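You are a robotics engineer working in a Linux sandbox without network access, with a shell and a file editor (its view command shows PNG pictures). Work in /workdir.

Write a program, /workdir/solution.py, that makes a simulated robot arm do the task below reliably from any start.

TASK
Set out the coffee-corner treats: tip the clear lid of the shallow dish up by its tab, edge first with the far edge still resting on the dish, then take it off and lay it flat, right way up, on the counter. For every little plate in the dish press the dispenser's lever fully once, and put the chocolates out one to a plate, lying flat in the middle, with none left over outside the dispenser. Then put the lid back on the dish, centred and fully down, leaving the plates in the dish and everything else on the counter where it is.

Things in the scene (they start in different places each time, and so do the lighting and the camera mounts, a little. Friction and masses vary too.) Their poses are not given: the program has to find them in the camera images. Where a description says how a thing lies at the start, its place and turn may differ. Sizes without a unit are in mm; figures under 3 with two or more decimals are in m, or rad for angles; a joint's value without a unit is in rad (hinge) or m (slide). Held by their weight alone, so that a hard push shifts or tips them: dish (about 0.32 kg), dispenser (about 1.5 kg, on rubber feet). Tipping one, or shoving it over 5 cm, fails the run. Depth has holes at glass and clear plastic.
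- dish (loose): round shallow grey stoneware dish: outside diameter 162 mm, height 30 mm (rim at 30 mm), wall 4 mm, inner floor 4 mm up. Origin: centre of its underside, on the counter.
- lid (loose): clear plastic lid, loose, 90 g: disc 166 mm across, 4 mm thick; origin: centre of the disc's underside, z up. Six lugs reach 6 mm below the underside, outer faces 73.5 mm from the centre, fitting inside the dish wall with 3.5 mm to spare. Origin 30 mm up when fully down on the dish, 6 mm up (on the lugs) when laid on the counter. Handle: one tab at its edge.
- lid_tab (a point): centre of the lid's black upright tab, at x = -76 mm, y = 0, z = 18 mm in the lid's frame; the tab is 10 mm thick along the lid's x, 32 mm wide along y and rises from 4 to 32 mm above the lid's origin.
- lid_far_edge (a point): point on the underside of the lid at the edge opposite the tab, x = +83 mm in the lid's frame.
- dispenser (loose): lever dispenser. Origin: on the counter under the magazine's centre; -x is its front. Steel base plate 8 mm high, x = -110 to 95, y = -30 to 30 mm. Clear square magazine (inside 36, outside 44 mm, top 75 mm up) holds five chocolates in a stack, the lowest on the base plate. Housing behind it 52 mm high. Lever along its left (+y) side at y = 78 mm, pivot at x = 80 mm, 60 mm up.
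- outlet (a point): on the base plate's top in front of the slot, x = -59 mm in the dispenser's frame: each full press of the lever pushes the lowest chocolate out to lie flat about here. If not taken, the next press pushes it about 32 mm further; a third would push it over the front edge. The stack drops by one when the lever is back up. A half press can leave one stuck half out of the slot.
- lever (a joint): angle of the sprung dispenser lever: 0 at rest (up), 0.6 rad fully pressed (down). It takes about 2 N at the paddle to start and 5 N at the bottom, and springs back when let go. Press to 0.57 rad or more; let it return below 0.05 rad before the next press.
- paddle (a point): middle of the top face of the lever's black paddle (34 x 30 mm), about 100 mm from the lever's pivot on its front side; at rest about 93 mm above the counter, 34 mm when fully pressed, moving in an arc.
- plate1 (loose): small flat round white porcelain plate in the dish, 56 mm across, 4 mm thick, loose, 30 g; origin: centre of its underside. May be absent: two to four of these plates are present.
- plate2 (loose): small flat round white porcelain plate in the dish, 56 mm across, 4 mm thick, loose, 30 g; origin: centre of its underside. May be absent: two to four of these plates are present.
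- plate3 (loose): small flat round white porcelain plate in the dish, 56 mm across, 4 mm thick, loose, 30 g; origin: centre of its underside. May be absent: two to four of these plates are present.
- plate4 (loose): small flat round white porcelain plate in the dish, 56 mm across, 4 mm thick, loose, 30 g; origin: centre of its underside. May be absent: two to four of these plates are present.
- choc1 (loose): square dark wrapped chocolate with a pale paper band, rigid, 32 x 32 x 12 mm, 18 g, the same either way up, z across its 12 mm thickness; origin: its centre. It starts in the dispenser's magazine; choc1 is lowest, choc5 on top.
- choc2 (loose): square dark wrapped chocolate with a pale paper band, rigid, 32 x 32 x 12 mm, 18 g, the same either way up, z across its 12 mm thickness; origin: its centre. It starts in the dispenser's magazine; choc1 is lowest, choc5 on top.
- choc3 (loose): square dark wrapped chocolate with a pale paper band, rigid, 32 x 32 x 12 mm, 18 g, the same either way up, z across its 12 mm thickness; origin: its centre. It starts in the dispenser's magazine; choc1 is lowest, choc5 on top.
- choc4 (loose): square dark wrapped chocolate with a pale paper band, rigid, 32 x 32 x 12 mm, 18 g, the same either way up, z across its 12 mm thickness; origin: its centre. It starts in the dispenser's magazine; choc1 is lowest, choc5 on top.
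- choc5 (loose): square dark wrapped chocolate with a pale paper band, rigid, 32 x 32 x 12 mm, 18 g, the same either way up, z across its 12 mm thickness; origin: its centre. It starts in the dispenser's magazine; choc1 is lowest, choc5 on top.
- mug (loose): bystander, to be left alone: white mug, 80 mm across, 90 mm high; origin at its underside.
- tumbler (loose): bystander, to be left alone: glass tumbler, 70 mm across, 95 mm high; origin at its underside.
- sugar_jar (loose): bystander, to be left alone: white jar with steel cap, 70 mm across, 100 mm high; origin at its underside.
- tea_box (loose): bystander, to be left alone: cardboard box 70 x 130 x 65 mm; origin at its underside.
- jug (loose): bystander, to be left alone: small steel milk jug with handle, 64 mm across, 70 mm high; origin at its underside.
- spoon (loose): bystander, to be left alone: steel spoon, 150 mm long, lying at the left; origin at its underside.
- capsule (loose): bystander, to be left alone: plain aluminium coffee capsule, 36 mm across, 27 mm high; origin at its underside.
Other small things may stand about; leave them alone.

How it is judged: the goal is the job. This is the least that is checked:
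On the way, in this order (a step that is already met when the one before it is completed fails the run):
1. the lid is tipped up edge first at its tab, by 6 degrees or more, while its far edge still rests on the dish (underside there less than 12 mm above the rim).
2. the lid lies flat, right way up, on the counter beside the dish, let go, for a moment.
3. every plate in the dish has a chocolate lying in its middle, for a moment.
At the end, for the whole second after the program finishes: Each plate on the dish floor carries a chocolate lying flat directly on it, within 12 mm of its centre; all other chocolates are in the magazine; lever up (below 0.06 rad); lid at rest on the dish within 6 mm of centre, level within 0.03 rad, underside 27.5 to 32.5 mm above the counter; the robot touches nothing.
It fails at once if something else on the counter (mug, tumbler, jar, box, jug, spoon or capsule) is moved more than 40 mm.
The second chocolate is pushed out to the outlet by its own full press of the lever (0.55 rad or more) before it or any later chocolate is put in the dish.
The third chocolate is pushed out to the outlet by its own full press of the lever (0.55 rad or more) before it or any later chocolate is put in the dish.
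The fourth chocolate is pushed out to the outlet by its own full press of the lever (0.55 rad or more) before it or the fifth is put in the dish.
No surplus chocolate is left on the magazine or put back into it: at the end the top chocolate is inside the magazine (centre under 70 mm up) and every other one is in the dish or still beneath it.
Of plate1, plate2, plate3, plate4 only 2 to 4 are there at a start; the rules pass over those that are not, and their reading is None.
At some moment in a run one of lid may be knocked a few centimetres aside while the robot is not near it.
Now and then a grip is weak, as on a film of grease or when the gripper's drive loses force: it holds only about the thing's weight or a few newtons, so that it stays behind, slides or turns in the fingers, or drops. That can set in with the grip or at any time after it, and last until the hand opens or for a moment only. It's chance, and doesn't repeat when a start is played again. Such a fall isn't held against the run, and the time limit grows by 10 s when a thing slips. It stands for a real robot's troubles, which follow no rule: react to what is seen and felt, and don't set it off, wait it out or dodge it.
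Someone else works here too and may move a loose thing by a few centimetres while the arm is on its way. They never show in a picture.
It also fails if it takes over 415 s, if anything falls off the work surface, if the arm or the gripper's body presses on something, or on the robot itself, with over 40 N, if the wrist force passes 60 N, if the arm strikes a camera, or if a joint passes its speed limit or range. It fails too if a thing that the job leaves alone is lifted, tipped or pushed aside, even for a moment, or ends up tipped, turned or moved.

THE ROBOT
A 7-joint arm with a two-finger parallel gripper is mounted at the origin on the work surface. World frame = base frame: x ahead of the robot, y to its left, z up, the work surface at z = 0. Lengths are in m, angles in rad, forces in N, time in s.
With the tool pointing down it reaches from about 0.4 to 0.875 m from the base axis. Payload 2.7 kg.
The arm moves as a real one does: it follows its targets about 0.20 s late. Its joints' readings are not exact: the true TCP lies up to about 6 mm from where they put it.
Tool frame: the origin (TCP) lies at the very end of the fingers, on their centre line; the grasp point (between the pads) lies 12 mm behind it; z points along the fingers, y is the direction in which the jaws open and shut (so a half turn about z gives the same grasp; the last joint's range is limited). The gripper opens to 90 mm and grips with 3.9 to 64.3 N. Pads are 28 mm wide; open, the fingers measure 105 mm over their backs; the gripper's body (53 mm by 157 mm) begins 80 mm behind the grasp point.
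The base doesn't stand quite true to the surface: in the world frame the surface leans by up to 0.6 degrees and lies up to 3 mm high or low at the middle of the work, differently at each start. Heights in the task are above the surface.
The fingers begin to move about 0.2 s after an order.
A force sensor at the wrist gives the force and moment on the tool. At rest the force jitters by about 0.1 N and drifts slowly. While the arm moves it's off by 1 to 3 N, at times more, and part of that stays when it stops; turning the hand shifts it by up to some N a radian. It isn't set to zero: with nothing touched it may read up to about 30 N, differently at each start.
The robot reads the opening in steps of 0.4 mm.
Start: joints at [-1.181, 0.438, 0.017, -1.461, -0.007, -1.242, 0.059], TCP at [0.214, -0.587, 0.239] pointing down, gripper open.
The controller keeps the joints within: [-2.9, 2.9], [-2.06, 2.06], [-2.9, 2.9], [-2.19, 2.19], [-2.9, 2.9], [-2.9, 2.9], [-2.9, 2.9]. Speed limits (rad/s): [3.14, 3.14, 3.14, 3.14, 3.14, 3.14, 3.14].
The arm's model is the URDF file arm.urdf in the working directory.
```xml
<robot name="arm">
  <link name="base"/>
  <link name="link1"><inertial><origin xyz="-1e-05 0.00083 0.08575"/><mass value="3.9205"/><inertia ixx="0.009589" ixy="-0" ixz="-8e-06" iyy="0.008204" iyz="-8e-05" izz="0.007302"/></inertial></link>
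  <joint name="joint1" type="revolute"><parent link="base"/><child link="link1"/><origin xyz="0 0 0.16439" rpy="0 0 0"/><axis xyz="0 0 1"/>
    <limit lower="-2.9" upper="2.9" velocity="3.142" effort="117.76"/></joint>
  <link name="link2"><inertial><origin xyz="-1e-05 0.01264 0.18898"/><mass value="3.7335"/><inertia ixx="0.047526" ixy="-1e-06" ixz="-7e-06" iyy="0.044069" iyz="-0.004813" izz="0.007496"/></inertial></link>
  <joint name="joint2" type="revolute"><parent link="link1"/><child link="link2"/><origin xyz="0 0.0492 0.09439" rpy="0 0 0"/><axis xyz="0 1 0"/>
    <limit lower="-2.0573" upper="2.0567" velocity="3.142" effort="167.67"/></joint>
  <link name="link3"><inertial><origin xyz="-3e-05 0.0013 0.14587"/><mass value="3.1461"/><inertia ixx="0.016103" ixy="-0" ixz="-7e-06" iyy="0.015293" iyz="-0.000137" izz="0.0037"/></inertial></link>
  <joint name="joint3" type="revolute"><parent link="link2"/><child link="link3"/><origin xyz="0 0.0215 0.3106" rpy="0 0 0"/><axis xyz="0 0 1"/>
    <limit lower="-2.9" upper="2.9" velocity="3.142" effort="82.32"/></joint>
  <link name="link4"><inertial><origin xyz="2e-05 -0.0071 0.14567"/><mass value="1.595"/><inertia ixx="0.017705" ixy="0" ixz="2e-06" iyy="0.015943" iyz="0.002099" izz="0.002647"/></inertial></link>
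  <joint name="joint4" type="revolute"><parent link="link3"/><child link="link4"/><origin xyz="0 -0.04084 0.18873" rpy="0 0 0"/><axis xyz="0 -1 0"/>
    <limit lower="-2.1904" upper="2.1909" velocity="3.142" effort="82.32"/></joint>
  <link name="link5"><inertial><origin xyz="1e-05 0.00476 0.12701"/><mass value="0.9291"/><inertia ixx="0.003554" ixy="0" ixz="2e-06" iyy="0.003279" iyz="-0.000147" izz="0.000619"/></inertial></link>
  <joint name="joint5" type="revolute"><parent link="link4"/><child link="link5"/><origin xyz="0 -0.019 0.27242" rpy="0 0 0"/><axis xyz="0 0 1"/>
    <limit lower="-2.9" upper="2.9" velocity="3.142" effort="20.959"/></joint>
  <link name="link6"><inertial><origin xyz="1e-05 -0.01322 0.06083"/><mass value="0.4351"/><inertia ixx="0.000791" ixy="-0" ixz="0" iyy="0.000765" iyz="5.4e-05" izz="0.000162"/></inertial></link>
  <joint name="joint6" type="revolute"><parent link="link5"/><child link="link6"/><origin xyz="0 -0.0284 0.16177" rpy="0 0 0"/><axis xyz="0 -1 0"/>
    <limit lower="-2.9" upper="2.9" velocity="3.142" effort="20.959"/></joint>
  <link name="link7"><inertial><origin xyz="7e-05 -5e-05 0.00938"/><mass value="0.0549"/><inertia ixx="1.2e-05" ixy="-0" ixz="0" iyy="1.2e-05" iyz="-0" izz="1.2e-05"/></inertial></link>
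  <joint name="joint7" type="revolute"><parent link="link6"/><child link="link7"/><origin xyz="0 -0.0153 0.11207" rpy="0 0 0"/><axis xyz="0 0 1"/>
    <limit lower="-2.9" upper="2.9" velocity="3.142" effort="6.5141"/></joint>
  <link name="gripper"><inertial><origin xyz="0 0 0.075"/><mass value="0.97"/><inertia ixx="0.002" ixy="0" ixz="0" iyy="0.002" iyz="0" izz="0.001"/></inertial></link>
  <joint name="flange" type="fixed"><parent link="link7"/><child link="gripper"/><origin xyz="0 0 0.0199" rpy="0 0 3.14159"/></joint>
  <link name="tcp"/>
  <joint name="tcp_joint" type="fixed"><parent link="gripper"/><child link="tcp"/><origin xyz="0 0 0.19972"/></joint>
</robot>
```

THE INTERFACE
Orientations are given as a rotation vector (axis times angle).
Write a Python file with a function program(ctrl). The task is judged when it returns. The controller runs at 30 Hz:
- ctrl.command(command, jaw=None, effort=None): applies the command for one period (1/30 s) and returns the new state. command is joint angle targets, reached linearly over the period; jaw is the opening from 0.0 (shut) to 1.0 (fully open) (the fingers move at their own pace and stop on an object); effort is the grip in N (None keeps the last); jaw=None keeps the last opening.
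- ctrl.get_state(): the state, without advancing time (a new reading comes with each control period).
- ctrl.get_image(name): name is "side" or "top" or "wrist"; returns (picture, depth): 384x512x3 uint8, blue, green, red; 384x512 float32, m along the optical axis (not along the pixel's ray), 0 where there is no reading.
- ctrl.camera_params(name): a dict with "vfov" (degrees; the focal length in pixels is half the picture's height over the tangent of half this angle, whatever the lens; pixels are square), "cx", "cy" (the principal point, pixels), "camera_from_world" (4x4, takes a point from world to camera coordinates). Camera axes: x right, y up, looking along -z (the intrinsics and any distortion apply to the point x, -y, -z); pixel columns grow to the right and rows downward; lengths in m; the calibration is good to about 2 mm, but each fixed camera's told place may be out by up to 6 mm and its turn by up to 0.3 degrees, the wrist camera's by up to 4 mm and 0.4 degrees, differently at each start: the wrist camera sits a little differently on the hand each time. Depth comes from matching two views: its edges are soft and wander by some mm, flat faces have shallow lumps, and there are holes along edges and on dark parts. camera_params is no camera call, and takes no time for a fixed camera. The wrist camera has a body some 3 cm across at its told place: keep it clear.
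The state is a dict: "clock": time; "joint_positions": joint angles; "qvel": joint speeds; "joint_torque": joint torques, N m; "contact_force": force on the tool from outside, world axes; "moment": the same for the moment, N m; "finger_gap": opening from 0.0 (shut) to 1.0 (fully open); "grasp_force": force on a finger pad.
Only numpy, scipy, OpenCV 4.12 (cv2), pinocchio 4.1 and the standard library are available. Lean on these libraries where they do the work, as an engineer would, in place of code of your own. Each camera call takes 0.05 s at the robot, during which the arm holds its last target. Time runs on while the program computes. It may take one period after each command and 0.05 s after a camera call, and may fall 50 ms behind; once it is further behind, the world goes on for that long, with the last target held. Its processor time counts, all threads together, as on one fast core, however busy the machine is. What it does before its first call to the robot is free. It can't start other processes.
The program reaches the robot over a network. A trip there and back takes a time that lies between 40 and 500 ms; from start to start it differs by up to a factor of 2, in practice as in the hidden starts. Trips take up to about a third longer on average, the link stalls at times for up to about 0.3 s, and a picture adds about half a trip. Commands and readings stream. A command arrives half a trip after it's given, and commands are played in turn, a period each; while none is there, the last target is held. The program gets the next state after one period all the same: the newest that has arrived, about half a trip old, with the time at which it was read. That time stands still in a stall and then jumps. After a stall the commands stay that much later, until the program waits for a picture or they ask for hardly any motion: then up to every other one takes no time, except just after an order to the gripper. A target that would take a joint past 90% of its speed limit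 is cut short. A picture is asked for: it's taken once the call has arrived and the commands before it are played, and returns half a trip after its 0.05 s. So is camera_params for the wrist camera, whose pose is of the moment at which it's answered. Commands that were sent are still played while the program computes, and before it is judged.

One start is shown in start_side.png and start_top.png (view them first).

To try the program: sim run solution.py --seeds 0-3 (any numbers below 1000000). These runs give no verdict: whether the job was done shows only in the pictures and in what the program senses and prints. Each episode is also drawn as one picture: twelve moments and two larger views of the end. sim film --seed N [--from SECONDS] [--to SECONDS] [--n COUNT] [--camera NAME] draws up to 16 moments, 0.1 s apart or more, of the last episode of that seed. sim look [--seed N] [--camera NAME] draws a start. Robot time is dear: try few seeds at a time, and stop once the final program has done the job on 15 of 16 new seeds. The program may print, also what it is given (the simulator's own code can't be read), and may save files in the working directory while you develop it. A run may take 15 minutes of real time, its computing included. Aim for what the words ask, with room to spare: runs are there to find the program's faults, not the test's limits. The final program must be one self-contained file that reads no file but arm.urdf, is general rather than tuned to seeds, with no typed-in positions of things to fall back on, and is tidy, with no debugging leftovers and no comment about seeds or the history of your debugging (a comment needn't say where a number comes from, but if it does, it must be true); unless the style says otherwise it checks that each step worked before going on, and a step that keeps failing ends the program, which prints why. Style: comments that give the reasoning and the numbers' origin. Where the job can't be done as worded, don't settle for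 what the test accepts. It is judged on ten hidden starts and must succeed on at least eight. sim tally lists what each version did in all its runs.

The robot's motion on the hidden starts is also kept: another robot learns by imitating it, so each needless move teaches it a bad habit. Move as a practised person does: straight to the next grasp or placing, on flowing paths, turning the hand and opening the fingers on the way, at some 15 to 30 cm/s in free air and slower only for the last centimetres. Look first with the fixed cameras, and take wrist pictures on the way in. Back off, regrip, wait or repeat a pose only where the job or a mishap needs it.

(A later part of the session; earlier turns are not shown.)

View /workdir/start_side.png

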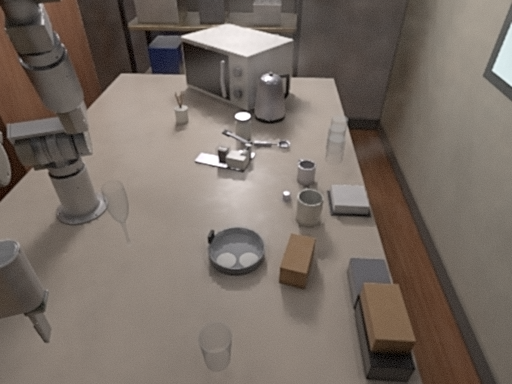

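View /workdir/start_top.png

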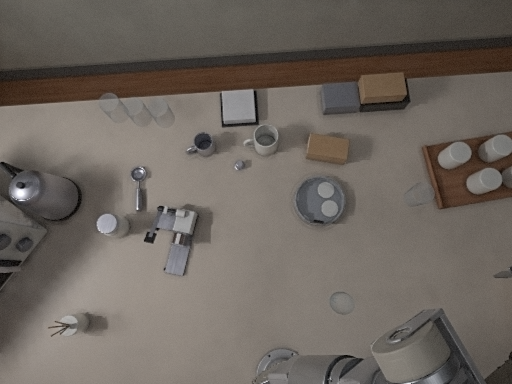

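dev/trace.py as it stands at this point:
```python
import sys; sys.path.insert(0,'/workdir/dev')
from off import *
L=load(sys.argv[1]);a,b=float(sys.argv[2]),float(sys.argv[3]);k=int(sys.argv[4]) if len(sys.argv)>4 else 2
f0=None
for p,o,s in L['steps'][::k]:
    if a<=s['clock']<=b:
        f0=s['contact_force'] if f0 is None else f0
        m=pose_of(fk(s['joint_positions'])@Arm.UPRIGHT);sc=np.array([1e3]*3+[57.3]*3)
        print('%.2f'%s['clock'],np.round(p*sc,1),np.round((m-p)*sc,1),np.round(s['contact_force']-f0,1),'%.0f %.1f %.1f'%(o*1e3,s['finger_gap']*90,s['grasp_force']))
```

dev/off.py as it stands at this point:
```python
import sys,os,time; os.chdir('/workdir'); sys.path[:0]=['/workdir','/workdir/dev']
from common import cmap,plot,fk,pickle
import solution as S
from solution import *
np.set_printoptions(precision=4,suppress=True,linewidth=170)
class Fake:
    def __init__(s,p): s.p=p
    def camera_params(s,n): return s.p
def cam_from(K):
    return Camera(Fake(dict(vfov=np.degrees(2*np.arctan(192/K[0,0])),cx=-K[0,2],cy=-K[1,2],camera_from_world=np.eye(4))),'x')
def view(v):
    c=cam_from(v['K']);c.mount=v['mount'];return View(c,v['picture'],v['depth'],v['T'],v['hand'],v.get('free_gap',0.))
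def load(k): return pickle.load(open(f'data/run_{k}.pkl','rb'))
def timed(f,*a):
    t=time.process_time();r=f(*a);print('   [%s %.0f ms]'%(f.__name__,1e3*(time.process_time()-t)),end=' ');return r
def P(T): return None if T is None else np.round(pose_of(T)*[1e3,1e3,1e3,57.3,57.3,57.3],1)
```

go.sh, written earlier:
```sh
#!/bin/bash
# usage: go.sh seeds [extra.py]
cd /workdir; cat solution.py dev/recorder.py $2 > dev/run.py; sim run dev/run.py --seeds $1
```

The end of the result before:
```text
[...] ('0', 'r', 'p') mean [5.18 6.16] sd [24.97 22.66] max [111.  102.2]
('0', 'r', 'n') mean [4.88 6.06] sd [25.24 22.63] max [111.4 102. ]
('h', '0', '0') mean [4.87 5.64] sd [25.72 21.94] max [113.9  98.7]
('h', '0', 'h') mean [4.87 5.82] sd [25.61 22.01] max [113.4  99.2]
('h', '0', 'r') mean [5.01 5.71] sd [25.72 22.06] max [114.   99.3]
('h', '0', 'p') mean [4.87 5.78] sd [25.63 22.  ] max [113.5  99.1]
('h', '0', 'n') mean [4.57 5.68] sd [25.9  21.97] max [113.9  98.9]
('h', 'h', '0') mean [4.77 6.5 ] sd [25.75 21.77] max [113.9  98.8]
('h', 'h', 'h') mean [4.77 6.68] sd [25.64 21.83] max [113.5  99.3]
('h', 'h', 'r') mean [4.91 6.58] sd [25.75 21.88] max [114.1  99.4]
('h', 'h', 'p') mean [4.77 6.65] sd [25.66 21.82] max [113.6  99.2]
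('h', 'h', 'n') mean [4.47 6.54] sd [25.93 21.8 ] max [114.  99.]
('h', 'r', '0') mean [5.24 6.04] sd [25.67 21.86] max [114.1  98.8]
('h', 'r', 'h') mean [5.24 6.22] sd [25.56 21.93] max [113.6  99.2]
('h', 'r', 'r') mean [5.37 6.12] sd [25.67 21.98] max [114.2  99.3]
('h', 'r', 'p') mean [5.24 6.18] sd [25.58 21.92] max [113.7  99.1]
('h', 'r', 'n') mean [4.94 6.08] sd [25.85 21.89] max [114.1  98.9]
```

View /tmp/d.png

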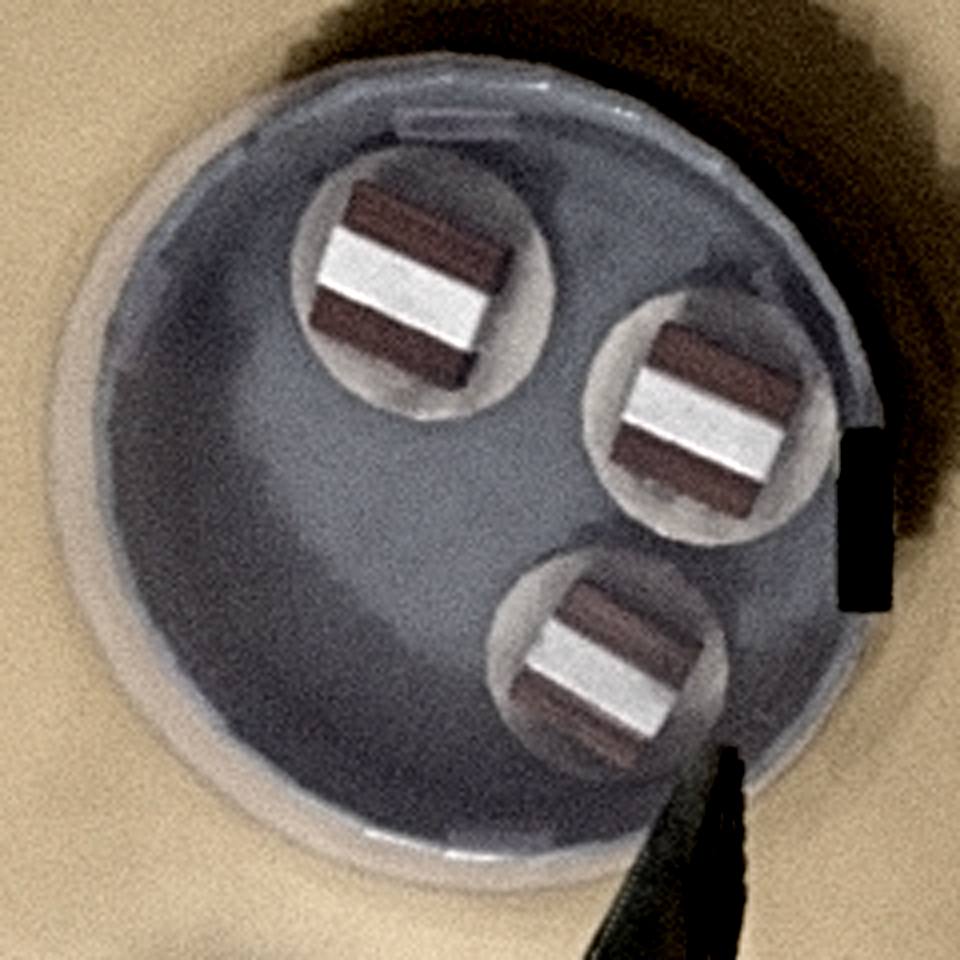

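```bash
cd /workdir && sed -i "s/^R={}/R={};D=[e for e in D if (e['f'][-10:-4],e['k']) not in (('310600',3),('293770',22))]/" dev/land2.py && python3 dev/land2.py | grep mean
```

```text
('0', '0', '0') mean [-0.89  0.15] sd [0.63 0.69] max [2.2 1.8]
('0', '0', 'h') mean [-0.86  0.32] sd [0.63 0.65] max [2.2 1.6]
('0', '0', 'r') mean [-0.74  0.2 ] sd [0.7  0.65] max [2.1 1.7]
('0', '0', 'p') mean [-0.86  0.29] sd [0.63 0.64] max [2.2 1.6]
('0', '0', 'n') mean [-0.83  0.21] sd [0.95 0.52] max [2.4 1.3]
('0', 'h', '0') mean [-1.    1.04] sd [0.69 0.94] max [2.4 2.8]
('0', 'h', 'h') mean [-0.97  1.22] sd [0.7  0.77] max [2.4 2.8]
('0', 'h', 'r') mean [-0.85  1.09] sd [0.78 0.87] max [2.2 2.8]
('0', 'h', 'p') mean [-0.97  1.18] sd [0.7  0.78] max [2.4 2.8]
('0', 'h', 'n') mean [-0.94  1.1 ] sd [1.01 0.73] max [2.5 2.4]
('0', 'r', '0') mean [-0.52  0.57] sd [0.65 0.73] max [1.8 2.1]
('0', 'r', 'h') mean [-0.49  0.74] sd [0.64 0.61] max [1.8 1.8]
('0', 'r', 'r') mean [-0.37  0.62] sd [0.66 0.68] max [1.7 2. ]
('0', 'r', 'p') mean [-0.49  0.71] sd [0.64 0.61] max [1.8 1.8]
('0', 'r', 'n') mean [-0.46  0.63] sd [0.96 0.52] max [2.  1.5]
('h', '0', '0') mean [-0.97  0.4 ] sd [0.53 0.64] max [1.9 1.9]
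('h', '0', 'h') mean [-0.94  0.57] sd [0.54 0.69] max [1.8 1.7]
('h', '0', 'r') mean [-0.82  0.45] sd [0.61 0.64] max [1.7 1.8]
('h', '0', 'p') mean [-0.94  0.54] sd [0.53 0.67] max [1.8 1.7]
('h', '0', 'n') mean [-0.91  0.46] sd [0.9  0.61] max [2.4 1.8]
('h', 'h', '0') mean [-1.08  1.29] sd [0.6  0.77] max [2.1 2.7]
('h', 'h', 'h') mean [-1.05  1.47] sd [0.61 0.66] max [2.  2.6]
('h', 'h', 'r') mean [-0.93  1.34] sd [0.68 0.73] max [2.  2.7]
('h', 'h', 'p') mean [-1.05  1.43] sd [0.61 0.66] max [2.  2.6]
('h', 'h', 'n') mean [-1.02  1.35] sd [0.96 0.64] max [2.5 2.5]
('h', 'r', '0') mean [-0.6   0.82] sd [0.58 0.62] max [1.5 2.1]
('h', 'r', 'h') mean [-0.58  0.99] sd [0.56 0.59] max [1.4 1.9]
('h', 'r', 'r') mean [-0.46  0.87] sd [0.58 0.6 ] max [1.3 2. ]
('h', 'r', 'p') mean [-0.57  0.96] sd [0.56 0.58] max [1.4 1.9]
('h', 'r', 'n') mean [-0.54  0.88] sd [0.92 0.54] max [2.  1.8]
```

```bash
cd /workdir && python3 dev/trace.py 319317 62.5 67.6 3; python3 - <<'E'
import sys; sys.path.insert(0,'/workdir/dev')
from off import *
L=load(319317);St=L['steps']
A=Arm(type('C',(),dict(get_state=lambda s:St[0][2]))());Q=[]
for p,o,s in St: A.q=A.inverse(frame(*p));Q.append(A.q)
Q=np.array(Q);M=np.array([s[2]['joint_positions'] for s in St]);t=np.array([s[2]['clock'] for s in St])
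for a,b in((7.2,9.8),(64.3,67)):
    for i in np.where((t>a)&(t<b))[0][::3]: print('%.2f'%t[i],np.round(1e3*(Q[i]-Q[np.searchsorted(t,b)-8]),1),np.round(1e3*(M[i]-Q[np.searchsorted(t,b)-8]),1))
    print()
E
```

```text
62.52 [417.2 -64.3  13.1   0.5   0.2 -72.2] [ 0.2  0.  -3.1  0.6  1.5  0. ] [0. 0. 0.] 0 10.3 12.9
62.62 [417.2 -64.3  20.5   0.5   0.2 -72.2] [  0.2   0.  -10.6   0.6   1.5   0. ] [ 0.1 -0.1 -0. ] 0 10.3 12.9
62.73 [417.2 -64.3  32.    0.5   0.2 -72.2] [  0.2  -0.  -22.    0.6   1.5   0. ] [ 0.1 -0.2  0.1] 0 10.3 12.9
62.83 [417.2 -64.3  45.1   0.5   0.2 -72.2] [  0.2   0.  -35.2   0.6   1.5   0. ] [ 0.1 -0.1  0. ] 0 10.3 12.9
62.93 [417.3 -63.7  58.    0.5   0.2 -72.2] [  0.   -0.6 -47.1   0.6   1.5  -0. ] [ 1.3  0.2 -1.8] 0 10.3 12.9
63.03 [417.6 -59.1  68.4   0.5   0.2 -72.2] [ -1.7  -5.1 -51.2   0.6   1.5  -0.2] [ 0.8 -0.3 -3.1] 0 9.9 13.0
63.12 [418.4 -47.2  74.3   0.5   0.2 -72.2] [ -2.2 -17.1 -47.2   0.5   1.   -0.4] [ 0.2 -0.4 -2.6] 0 9.9 13.0
63.23 [419.3 -28.8  76.2   0.5   0.2 -72.2] [ -3.3 -36.5 -35.2   0.3   0.5  -0.4] [ 0.5 -0.6 -2. ] 0 9.9 13.0
63.33 [420.2  -7.8  76.5   0.5   0.2 -72.2] [ -6.4 -56.3 -24.7   0.2   0.4  -0.3] [ 0.1 -1.1 -2.4] 0 9.9 13.0
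63.43 [421.   13.3  76.7   0.5   0.2 -72.2] [ -7.2 -72.  -13.9   0.1   0.3  -0.3] [ 0.1 -1.3 -2.4] 0 9.9 13.0
63.52 [421.9  34.5  76.9   0.5   0.2 -72.2] [ -5.4 -83.5  -7.1   0.    0.1  -0.2] [ 1.1 -1.5 -2.4] 0 9.9 13.0
63.62 [422.8  55.7  77.1   0.5   0.2 -72.2] [ -4.6 -89.   -3.4   0.    0.   -0.2] [ 1.  -1.3 -2.1] 0 9.9 13.0
63.73 [423.6  76.9  77.3   0.5   0.2 -72.2] [ -4.8 -91.4  -2.    0.    0.1  -0.1] [ 0.6 -0.2 -2.8] 0 9.9 13.0
63.83 [424.4  98.1  77.5   0.5   0.2 -72.2] [ -4.6 -90.7  -1.4  -0.    0.1  -0. ] [ 0.9 -0.9 -2.5] 0 9.9 13.0
63.93 [425.  119.3  77.7   0.5   0.2 -72.2] [ -4.1 -91.1  -0.4  -0.    0.   -0. ] [ 0.5 -0.2 -2.1] 0 9.9 13.0
64.03 [425.7 139.   77.8   0.5   0.2 -72.2] [ -3.4 -91.5   1.1   0.   -0.2  -0. ] [ 0.4  0.1 -3. ] 0 9.9 13.0
64.12 [426.2 153.4  78.    0.5   0.2 -72.2] [ -2.6 -86.4   2.4   0.1  -0.3   0. ] [ 0.4 -0.3 -2.9] 0 9.9 13.0
64.23 [426.5 160.2  78.    0.5   0.2 -72.2] [ -2.  -68.5   3.    0.1  -0.4   0. ] [ 0.7 -1.2 -2.6] 0 9.9 13.0
64.33 [426.6 161.7  78.    0.5   0.2 -72.2] [ -1.4 -49.1   3.3   0.1  -0.4   0. ] [ 0.2 -0.3 -2.8] 0 9.9 13.0
64.43 [426.6 161.7  78.    0.5   0.2 -72.2] [ -0.8 -30.1   3.5   0.2  -0.4   0. ] [ 0.2  0.6 -3. ] 0 9.9 13.0
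64.53 [426.6 161.7  78.    0.5   0.2 -72.2] [ -0.4 -16.3   3.6   0.2  -0.4   0.1] [ 0.8  0.5 -2.5] 0 9.9 13.0
64.62 [426.6 161.7  78.    0.5   0.2 -72.2] [-0.  -6.9  2.8  0.2 -0.3  0.1] [ 0.4  0.3 -2.8] 0 9.9 13.0
64.72 [426.6 161.7  78.    0.5   0.2 -72.2] [-0.1 -2.7  1.7  0.1 -0.2  0. ] [ 0.8  0.1 -2.5] 0 9.9 13.0
65.23 [426.6 161.7  78.    0.5   0.2 -72.2] [ 0.  -0.3  0.  -0.   0.  -0. ] [ 0.6 -0.4 -2.6] 0 9.9 13.0
65.33 [426.6 161.8  77.1   0.5   0.2 -72.2] [ 0.1 -0.3  0.9 -0.   0.  -0. ] [ 0.5 -0.4 -2.4] 0 9.9 13.0
65.43 [426.4 162.   73.2   0.5   0.2 -72.2] [ 0.2 -0.5  4.9 -0.   0.   0. ] [ 0.5 -0.2 -2.4] 0 9.9 13.0
65.53 [426.2 162.5  65.8   0.5   0.1 -72.2] [ 0.4 -0.9 12.2 -0.   0.1  0. ] [ 0.5 -0.3 -2.5] 0 9.9 13.0
65.62 [426.  162.9  57.5   0.5   0.1 -72.2] [ 0.6 -1.3 20.4 -0.   0.1  0. ] [ 0.7 -0.3 -2.3] 0 9.9 13.0
65.73 [425.9 163.   50.8   0.5   0.1 -72.2] [ 0.2 -1.4 26.  -0.1  0.2  0. ] [ 0.6 -0.2 -2.1] 0 9.9 13.0
65.83 [425.9 163.   45.9   0.5   0.1 -72.2] [ 2.4  0.  28.1  0.  -0.  -0. ] [ 0.4  0.2 -2.4] 0 9.9 13.0
65.93 [425.9 163.   41.9   0.5   0.1 -72.2] [ 3.4  1.  26.   0.1 -0.2 -0. ] [ 1.4 -0.1 -1.9] 0 9.9 13.0
66.03 [425.9 163.   38.8   0.5   0.1 -72.2] [ 1.6  0.6 21.3  0.1 -0.  -0. ] [ 0.7 -0.5 -2.9] 0 9.9 13.0
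66.12 [425.9 163.   36.8   0.5   0.1 -72.2] [ 0.7  0.2 17.  -0.   0.   0. ] [ 0.9 -0.  -2.8] 0 9.9 13.0
66.22 [425.9 163.   36.    0.5   0.1 -72.2] [ 0.3  0.1 12.2 -0.   0.   0. ] [ 0.1 -0.3 -2.3] 0 9.9 13.0
66.33 [425.9 163.   35.9   0.5   0.1 -72.2] [ 0.2  0.1  7.6 -0.   0.   0. ] [ 0.6 -0.2 -2.4] 0 9.9 13.0
66.42 [425.9 163.   35.9   0.5   0.1 -72.2] [ 0.1 -0.   4.5 -0.   0.  -0. ] [ 1.  -0.4 -2.1] 0 9.9 13.0
66.53 [425.9 163.   35.9   0.5   0.1 -72.2] [ 0.1 -0.1  2.1 -0.   0.  -0. ] [ 0.9 -0.7 -2.5] 40 9.9 13.0
66.63 [425.9 163.   35.9   0.5   0.1 -72.2] [ 0.  -0.1  0.9 -0.   0.  -0. ] [ 0.2 -1.6  0.4] 40 9.9 13.0
66.72 [425.9 163.   36.1   0.5   0.1 -72.2] [ 0.2 -0.1  0.4 -0.  -0.   0. ] [ 0.2 -1.7  1. ] 40 9.9 13.0
66.83 [425.9 163.   39.7   0.5   0.1 -72.2] [ 0.2 -0.  -3.3  0.  -0.   0. ] [ 0.3 -2.1  1.1] 40 9.9 13.0
66.92 [425.7 163.7  51.1   0.5   0.1 -72.2] [  0.6  -0.6 -15.    0.   -0.1   0. ] [ 1.1 -0.4 -1.5] 40 13.4 0.0
67.03 [424.2 168.5  69.1   0.5   0.1 -72.2] [  2.   -5.5 -33.1   0.   -0.    0. ] [ 0.7 -0.3 -1.7] 40 24.8 0.0
67.12 [420.8 179.5  86.2   0.5   0.1 -72.2] [  5.4 -16.5 -50.3   0.   -0.    0. ] [ 0.8 -0.1 -1.6] 40 35.9 0.0
67.20 [417.  191.8  96.5   0.5   0.1 -72.2] [  8.4 -29.1 -60.4  -0.1   0.1   0. ] [ 0.9 -0.4 -2.3] 40 38.9 0.0
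67.33 [414.8 198.8 100.7   0.5   0.1 -72.2] [  5.5 -37.1 -55.9  -0.3   0.7  -0. ] [ 0.1 -1.2 -2.8] 40 40.1 0.0
67.42 [414.4 200.4 101.5   0.5   0.1 -72.2] [  6.3 -33.9 -41.9  -0.3   0.5   0. ] [ 0.5 -0.5 -1.4] 40 40.1 0.0
67.53 [414.4 200.4 101.5   0.5   0.1 -72.2] [  5.9 -27.8 -28.8  -0.2   0.3   0. ] [ 0.8  0.2 -1.2] 40 40.1 0.0
7.21 [  16.5  -66.5    0.  -208.8  -23.7  358.    31.5] [  16.8  -67.2   -0.  -208.6  -23.6  357.6   31.5]
7.31 [  16.5  -66.5    0.  -208.8  -23.7  358.    31.5] [  16.7  -67.    -0.  -208.7  -23.5  357.9   31.5]
7.40 [  16.5  -66.5    0.  -208.8  -23.7  358.    31.5] [  16.8  -66.8    0.  -208.7  -23.6  357.9   31.5]
7.51 [  16.4  -66.5    0.  -208.6  -23.6  357.6   31.4] [  16.8  -66.8    0.  -208.8  -23.5  357.9   31.1]
7.61 [  16.2  -65.9    0.  -205.7  -23.1  352.2   30.7] [  16.8  -66.8    0.  -208.8  -23.5  357.9   31.1]
7.71 [  15.3  -63.9    0.  -196.1  -21.3  334.5   28.4] [  16.8  -66.8    0.  -208.8  -23.5  358.    31.1]
7.80 [  13.7  -60.1    0.  -179.   -18.4  303.2   24.6] [  16.8  -66.8    0.  -208.8  -23.5  357.9   31.1]
7.91 [  11.9  -54.8    0.  -157.7  -15.1  264.8   20.4] [  16.3  -66.8    0.  -208.8  -23.5  358.    31.1]
8.00 [  10.   -48.7    0.  -135.7  -12.2  225.7   16.5] [  15.9  -66.5    0.  -208.4  -23.6  356.9   30.8]
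8.11 [   8.2  -42.     0.  -113.4   -9.6  187.1   13. ] [  14.8  -64.     0.  -201.6  -21.4  338.5   28.5]
8.20 [  6.5 -34.6   0.  -91.   -7.3 148.9   9.9] [  13.6  -60.6   -0.  -186.8  -19.   311.1   25.5]
8.31 [  4.8 -26.7   0.  -68.4  -5.2 111.1   7. ] [  11.9  -55.4   -0.  -165.6  -16.1  274.    21.6]
8.40 [  3.1 -18.3   0.  -45.8  -3.3  73.7   4.5] [  10.2  -50.2   -0.  -146.6  -13.5  240.6   18.3]
8.50 [  1.6 -10.    0.  -24.5  -1.7  39.3   2.3] [   8.4  -43.8   -0.  -124.9  -10.9  203.    14.8]
8.61 [ 0.6 -3.7  0.  -9.  -0.6 14.4  0.8] [   6.5  -36.2   -0.  -101.    -8.3  161.8   11.3]
8.70 [ 0.1 -0.7  0.  -1.6 -0.1  2.6  0.1] [  4.9 -29.2   0.  -80.3  -6.4 127.6   8.6]
8.81 [ 0.  -0.   0.  -0.  -0.   0.1  0. ] [  3.2 -20.4  -0.  -56.   -4.3  87.7   5.8]
8.90 [-0.  0.  0.  0. -0.  0.  0.] [  1.8 -13.2  -0.  -37.1  -2.9  57.3   3.7]
9.01 [-0.  0.  0.  0. -0.  0. -0.] [  0.6  -6.3  -0.  -19.1  -1.5  29.1   1.9]
9.10 [-0.  0.  0.  0. -0.  0.  0.] [ 0.2 -2.8 -0.  -9.3 -0.8 14.4  1. ]
9.61 [ 0.1 -0.8  0.  -1.  -0.1  1.4  0.1] [-0.1 -0.1 -0.  -0.3 -0.   0.1  0.1]
9.72 [  1.1 -12.3   0.  -14.8  -1.4  20.8   1.8] [-0.1 -0.  -0.  -0.2 -0.  -0.   0.2]

64.33 [  -4.1  -72.3    0.    30.7    2.3 -105.    -5. ] [-105.3 -106.3   -0.   -10.1    3.   -92.1 -106.9]
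64.43 [  -4.   -72.3    0.    30.8    2.3 -105.    -5. ] [-65.2 -97.8  -0.    3.5   3.  -96.7 -67.3]
64.53 [  -4.   -72.3    0.    30.8    2.3 -105.    -5. ] [ -37.   -90.9    0.    14.3    3.  -100.2  -39.7]
64.62 [  -4.   -72.3    0.    30.8    2.3 -105.    -5. ] [ -18.2  -83.7    0.    22.8    3.  -102.8  -21. ]
64.72 [  -4.   -72.3    0.    30.8    2.3 -105.    -5. ] [  -9.6  -78.4    0.    27.1    3.  -104.1  -11.6]
65.23 [  -4.   -72.3    0.    30.7    2.3 -104.9   -4.9] [  -4.5  -72.4   -0.    30.6    2.  -105.    -5. ]
65.33 [  -3.8  -70.8    0.    29.9    2.2 -102.5   -4.7] [  -4.3  -72.3   -0.    30.7    1.9 -105.    -5. ]
65.43 [ -2.9 -64.4   0.   26.4   1.9 -92.2  -3.7] [  -4.1  -72.3   -0.    30.7    2.  -105.    -4.9]
65.53 [ -1.6 -52.2   0.   20.1   1.3 -73.   -2.1] [  -4.   -72.3    0.    30.7    1.9 -105.    -4.9]
65.62 [ -0.5 -37.9   0.   13.6   0.8 -51.7  -0.7] [  -4.   -72.    -0.    30.7    1.9 -105.    -4.9]
65.73 [ -0.1 -26.    0.    8.9   0.5 -34.8  -0.2] [  -3.6  -69.7   -0.    30.7    1.9 -105.    -4.4]
65.83 [ -0.  -17.    0.    5.6   0.3 -22.7  -0.1] [ -2.8 -63.3   0.   30.7   1.9 -93.7  -3.5]
65.93 [ -0.   -9.8   0.    3.2   0.2 -12.9  -0.1] [ -1.7 -52.7  -0.   26.7   1.9 -75.9  -2.2]
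66.03 [-0.  -3.9  0.   1.3  0.1 -5.2 -0. ] [ -0.9 -40.5  -0.   18.7   1.9 -58.1  -1.2]
66.12 [-0.  -0.2  0.   0.   0.  -0.2 -0. ] [ -0.4 -30.   -0.   12.8   0.6 -43.1  -0.6]
66.22 [ 0.   1.3  0.  -0.4 -0.   1.7  0. ] [ -0.2 -20.5  -0.    8.3   0.4 -29.4  -0.3]
66.33 [ 0.   1.5  0.  -0.5 -0.   2.   0. ] [ -0.1 -12.2   0.    4.8   0.2 -17.4  -0.2]
66.42 [ 0.   1.5  0.  -0.5 -0.   2.   0. ] [-0.1 -6.6 -0.   2.7 -0.  -9.6  0. ]
66.53 [ 0.   1.5  0.  -0.5 -0.   2.   0. ] [-0.1 -2.2 -0.   1.  -0.1 -3.4  0.1]
66.63 [ 0.   1.5  0.  -0.5 -0.   2.   0. ] [-0.1 -0.2 -0.   0.2 -0.2 -0.6  0.1]
66.72 [ 0.   1.   0.  -0.3 -0.   1.4  0. ] [-0.1  0.3 -0.1  0.1 -0.3  0.6  0.1]
66.83 [-0.  -5.6  0.   1.8  0.1 -7.4 -0. ] [-0.1  0.7 -0.1 -0.2 -0.3  1.3  0.1]
66.92 [  1.5 -26.5   0.    9.1   0.5 -35.6   1.4] [-0.1  1.1  0.  -0.3 -0.3  2.4  0.1]
```

```bash
cd /workdir && cp data/run_319317.pkl data/lidonly_full_319317.pkl && cat > dev/clear.py <<'E'

def _run(self):
    self.see_lid(); self.see_dish()
    def rep(name):
        o = (self.lid[:2, 3] - self.dish) @ self.view.hand[:2, :2]; s = np.sign(self.lid[:2, 0] @ self.view.hand[:2, 1])
        print(name, "lateral, far:", np.round(1e3 * o * [1, s], 1), "dish", np.round(1e3 * self.dish, 1), "h", round(1e3 * self.view.height_of(self.lid[:3, 3]), 1))
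    rep("start")
    for a in (0, 180, 90, 270, 330, 150):
        self.take_lid(); s = np.sign(self.lid[:2, 0] @ self.arm.target[:2, 1])
        d = self.arm.target[:2, :2] @ [np.sin(np.radians(a)), s * np.cos(np.radians(a))]
        goal = self.view.level(self.dish + 0.006 * d, DISH_RIM + 0.0003, yaw_of(self.lid))
        self.carry_lid((goal, 0.01)); self.arm.hold(0.5); self.arm.release(TAB_OPENING); self.arm.hold(0.2)
        self.see_lid(); self.see_dish(); rep(f"pushed {a}")
Job.run = _run
E
dev/go.sh 309 dev/clear.py
```

```text
seed 309: ran (40.11 s, 0.23 s of it while the program computed)
  peaks (forces smoothed over 0.04 s; joint_speed as a share of its limit): {'wrist_N': 27.7, 'joint_speed': 0.21}
  printed:
    mount error [2.21 1.2  0.29]
    start lateral, far: [-0.9 -0.4] dish [500.5 184.9] h 30.0
    pushed 0 lateral, far: [2.5 0.4] dish [503.1 187.3] h 29.8
    pushed 180 lateral, far: [ 2.7 -1.2] dish [503.4 185.8] h 29.9
    pushed 90 lateral, far: [ 2.7 -0.2] dish [504.4 182.1] h 29.9
    pushed 270 lateral, far: [-1.2  0.6] dish [503.4 183.3] h 30.0
    pushed 330 lateral, far: [-0.3  1.2] dish [504.8 183.9] h 29.9
    pushed 150 lateral, far: [ 1.6 -0. ] dish [504.7 182.5] h 29.9
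    log 319317
seed 309 drawn, picture: /workdir/pics/film_67_309.png
1 run
```

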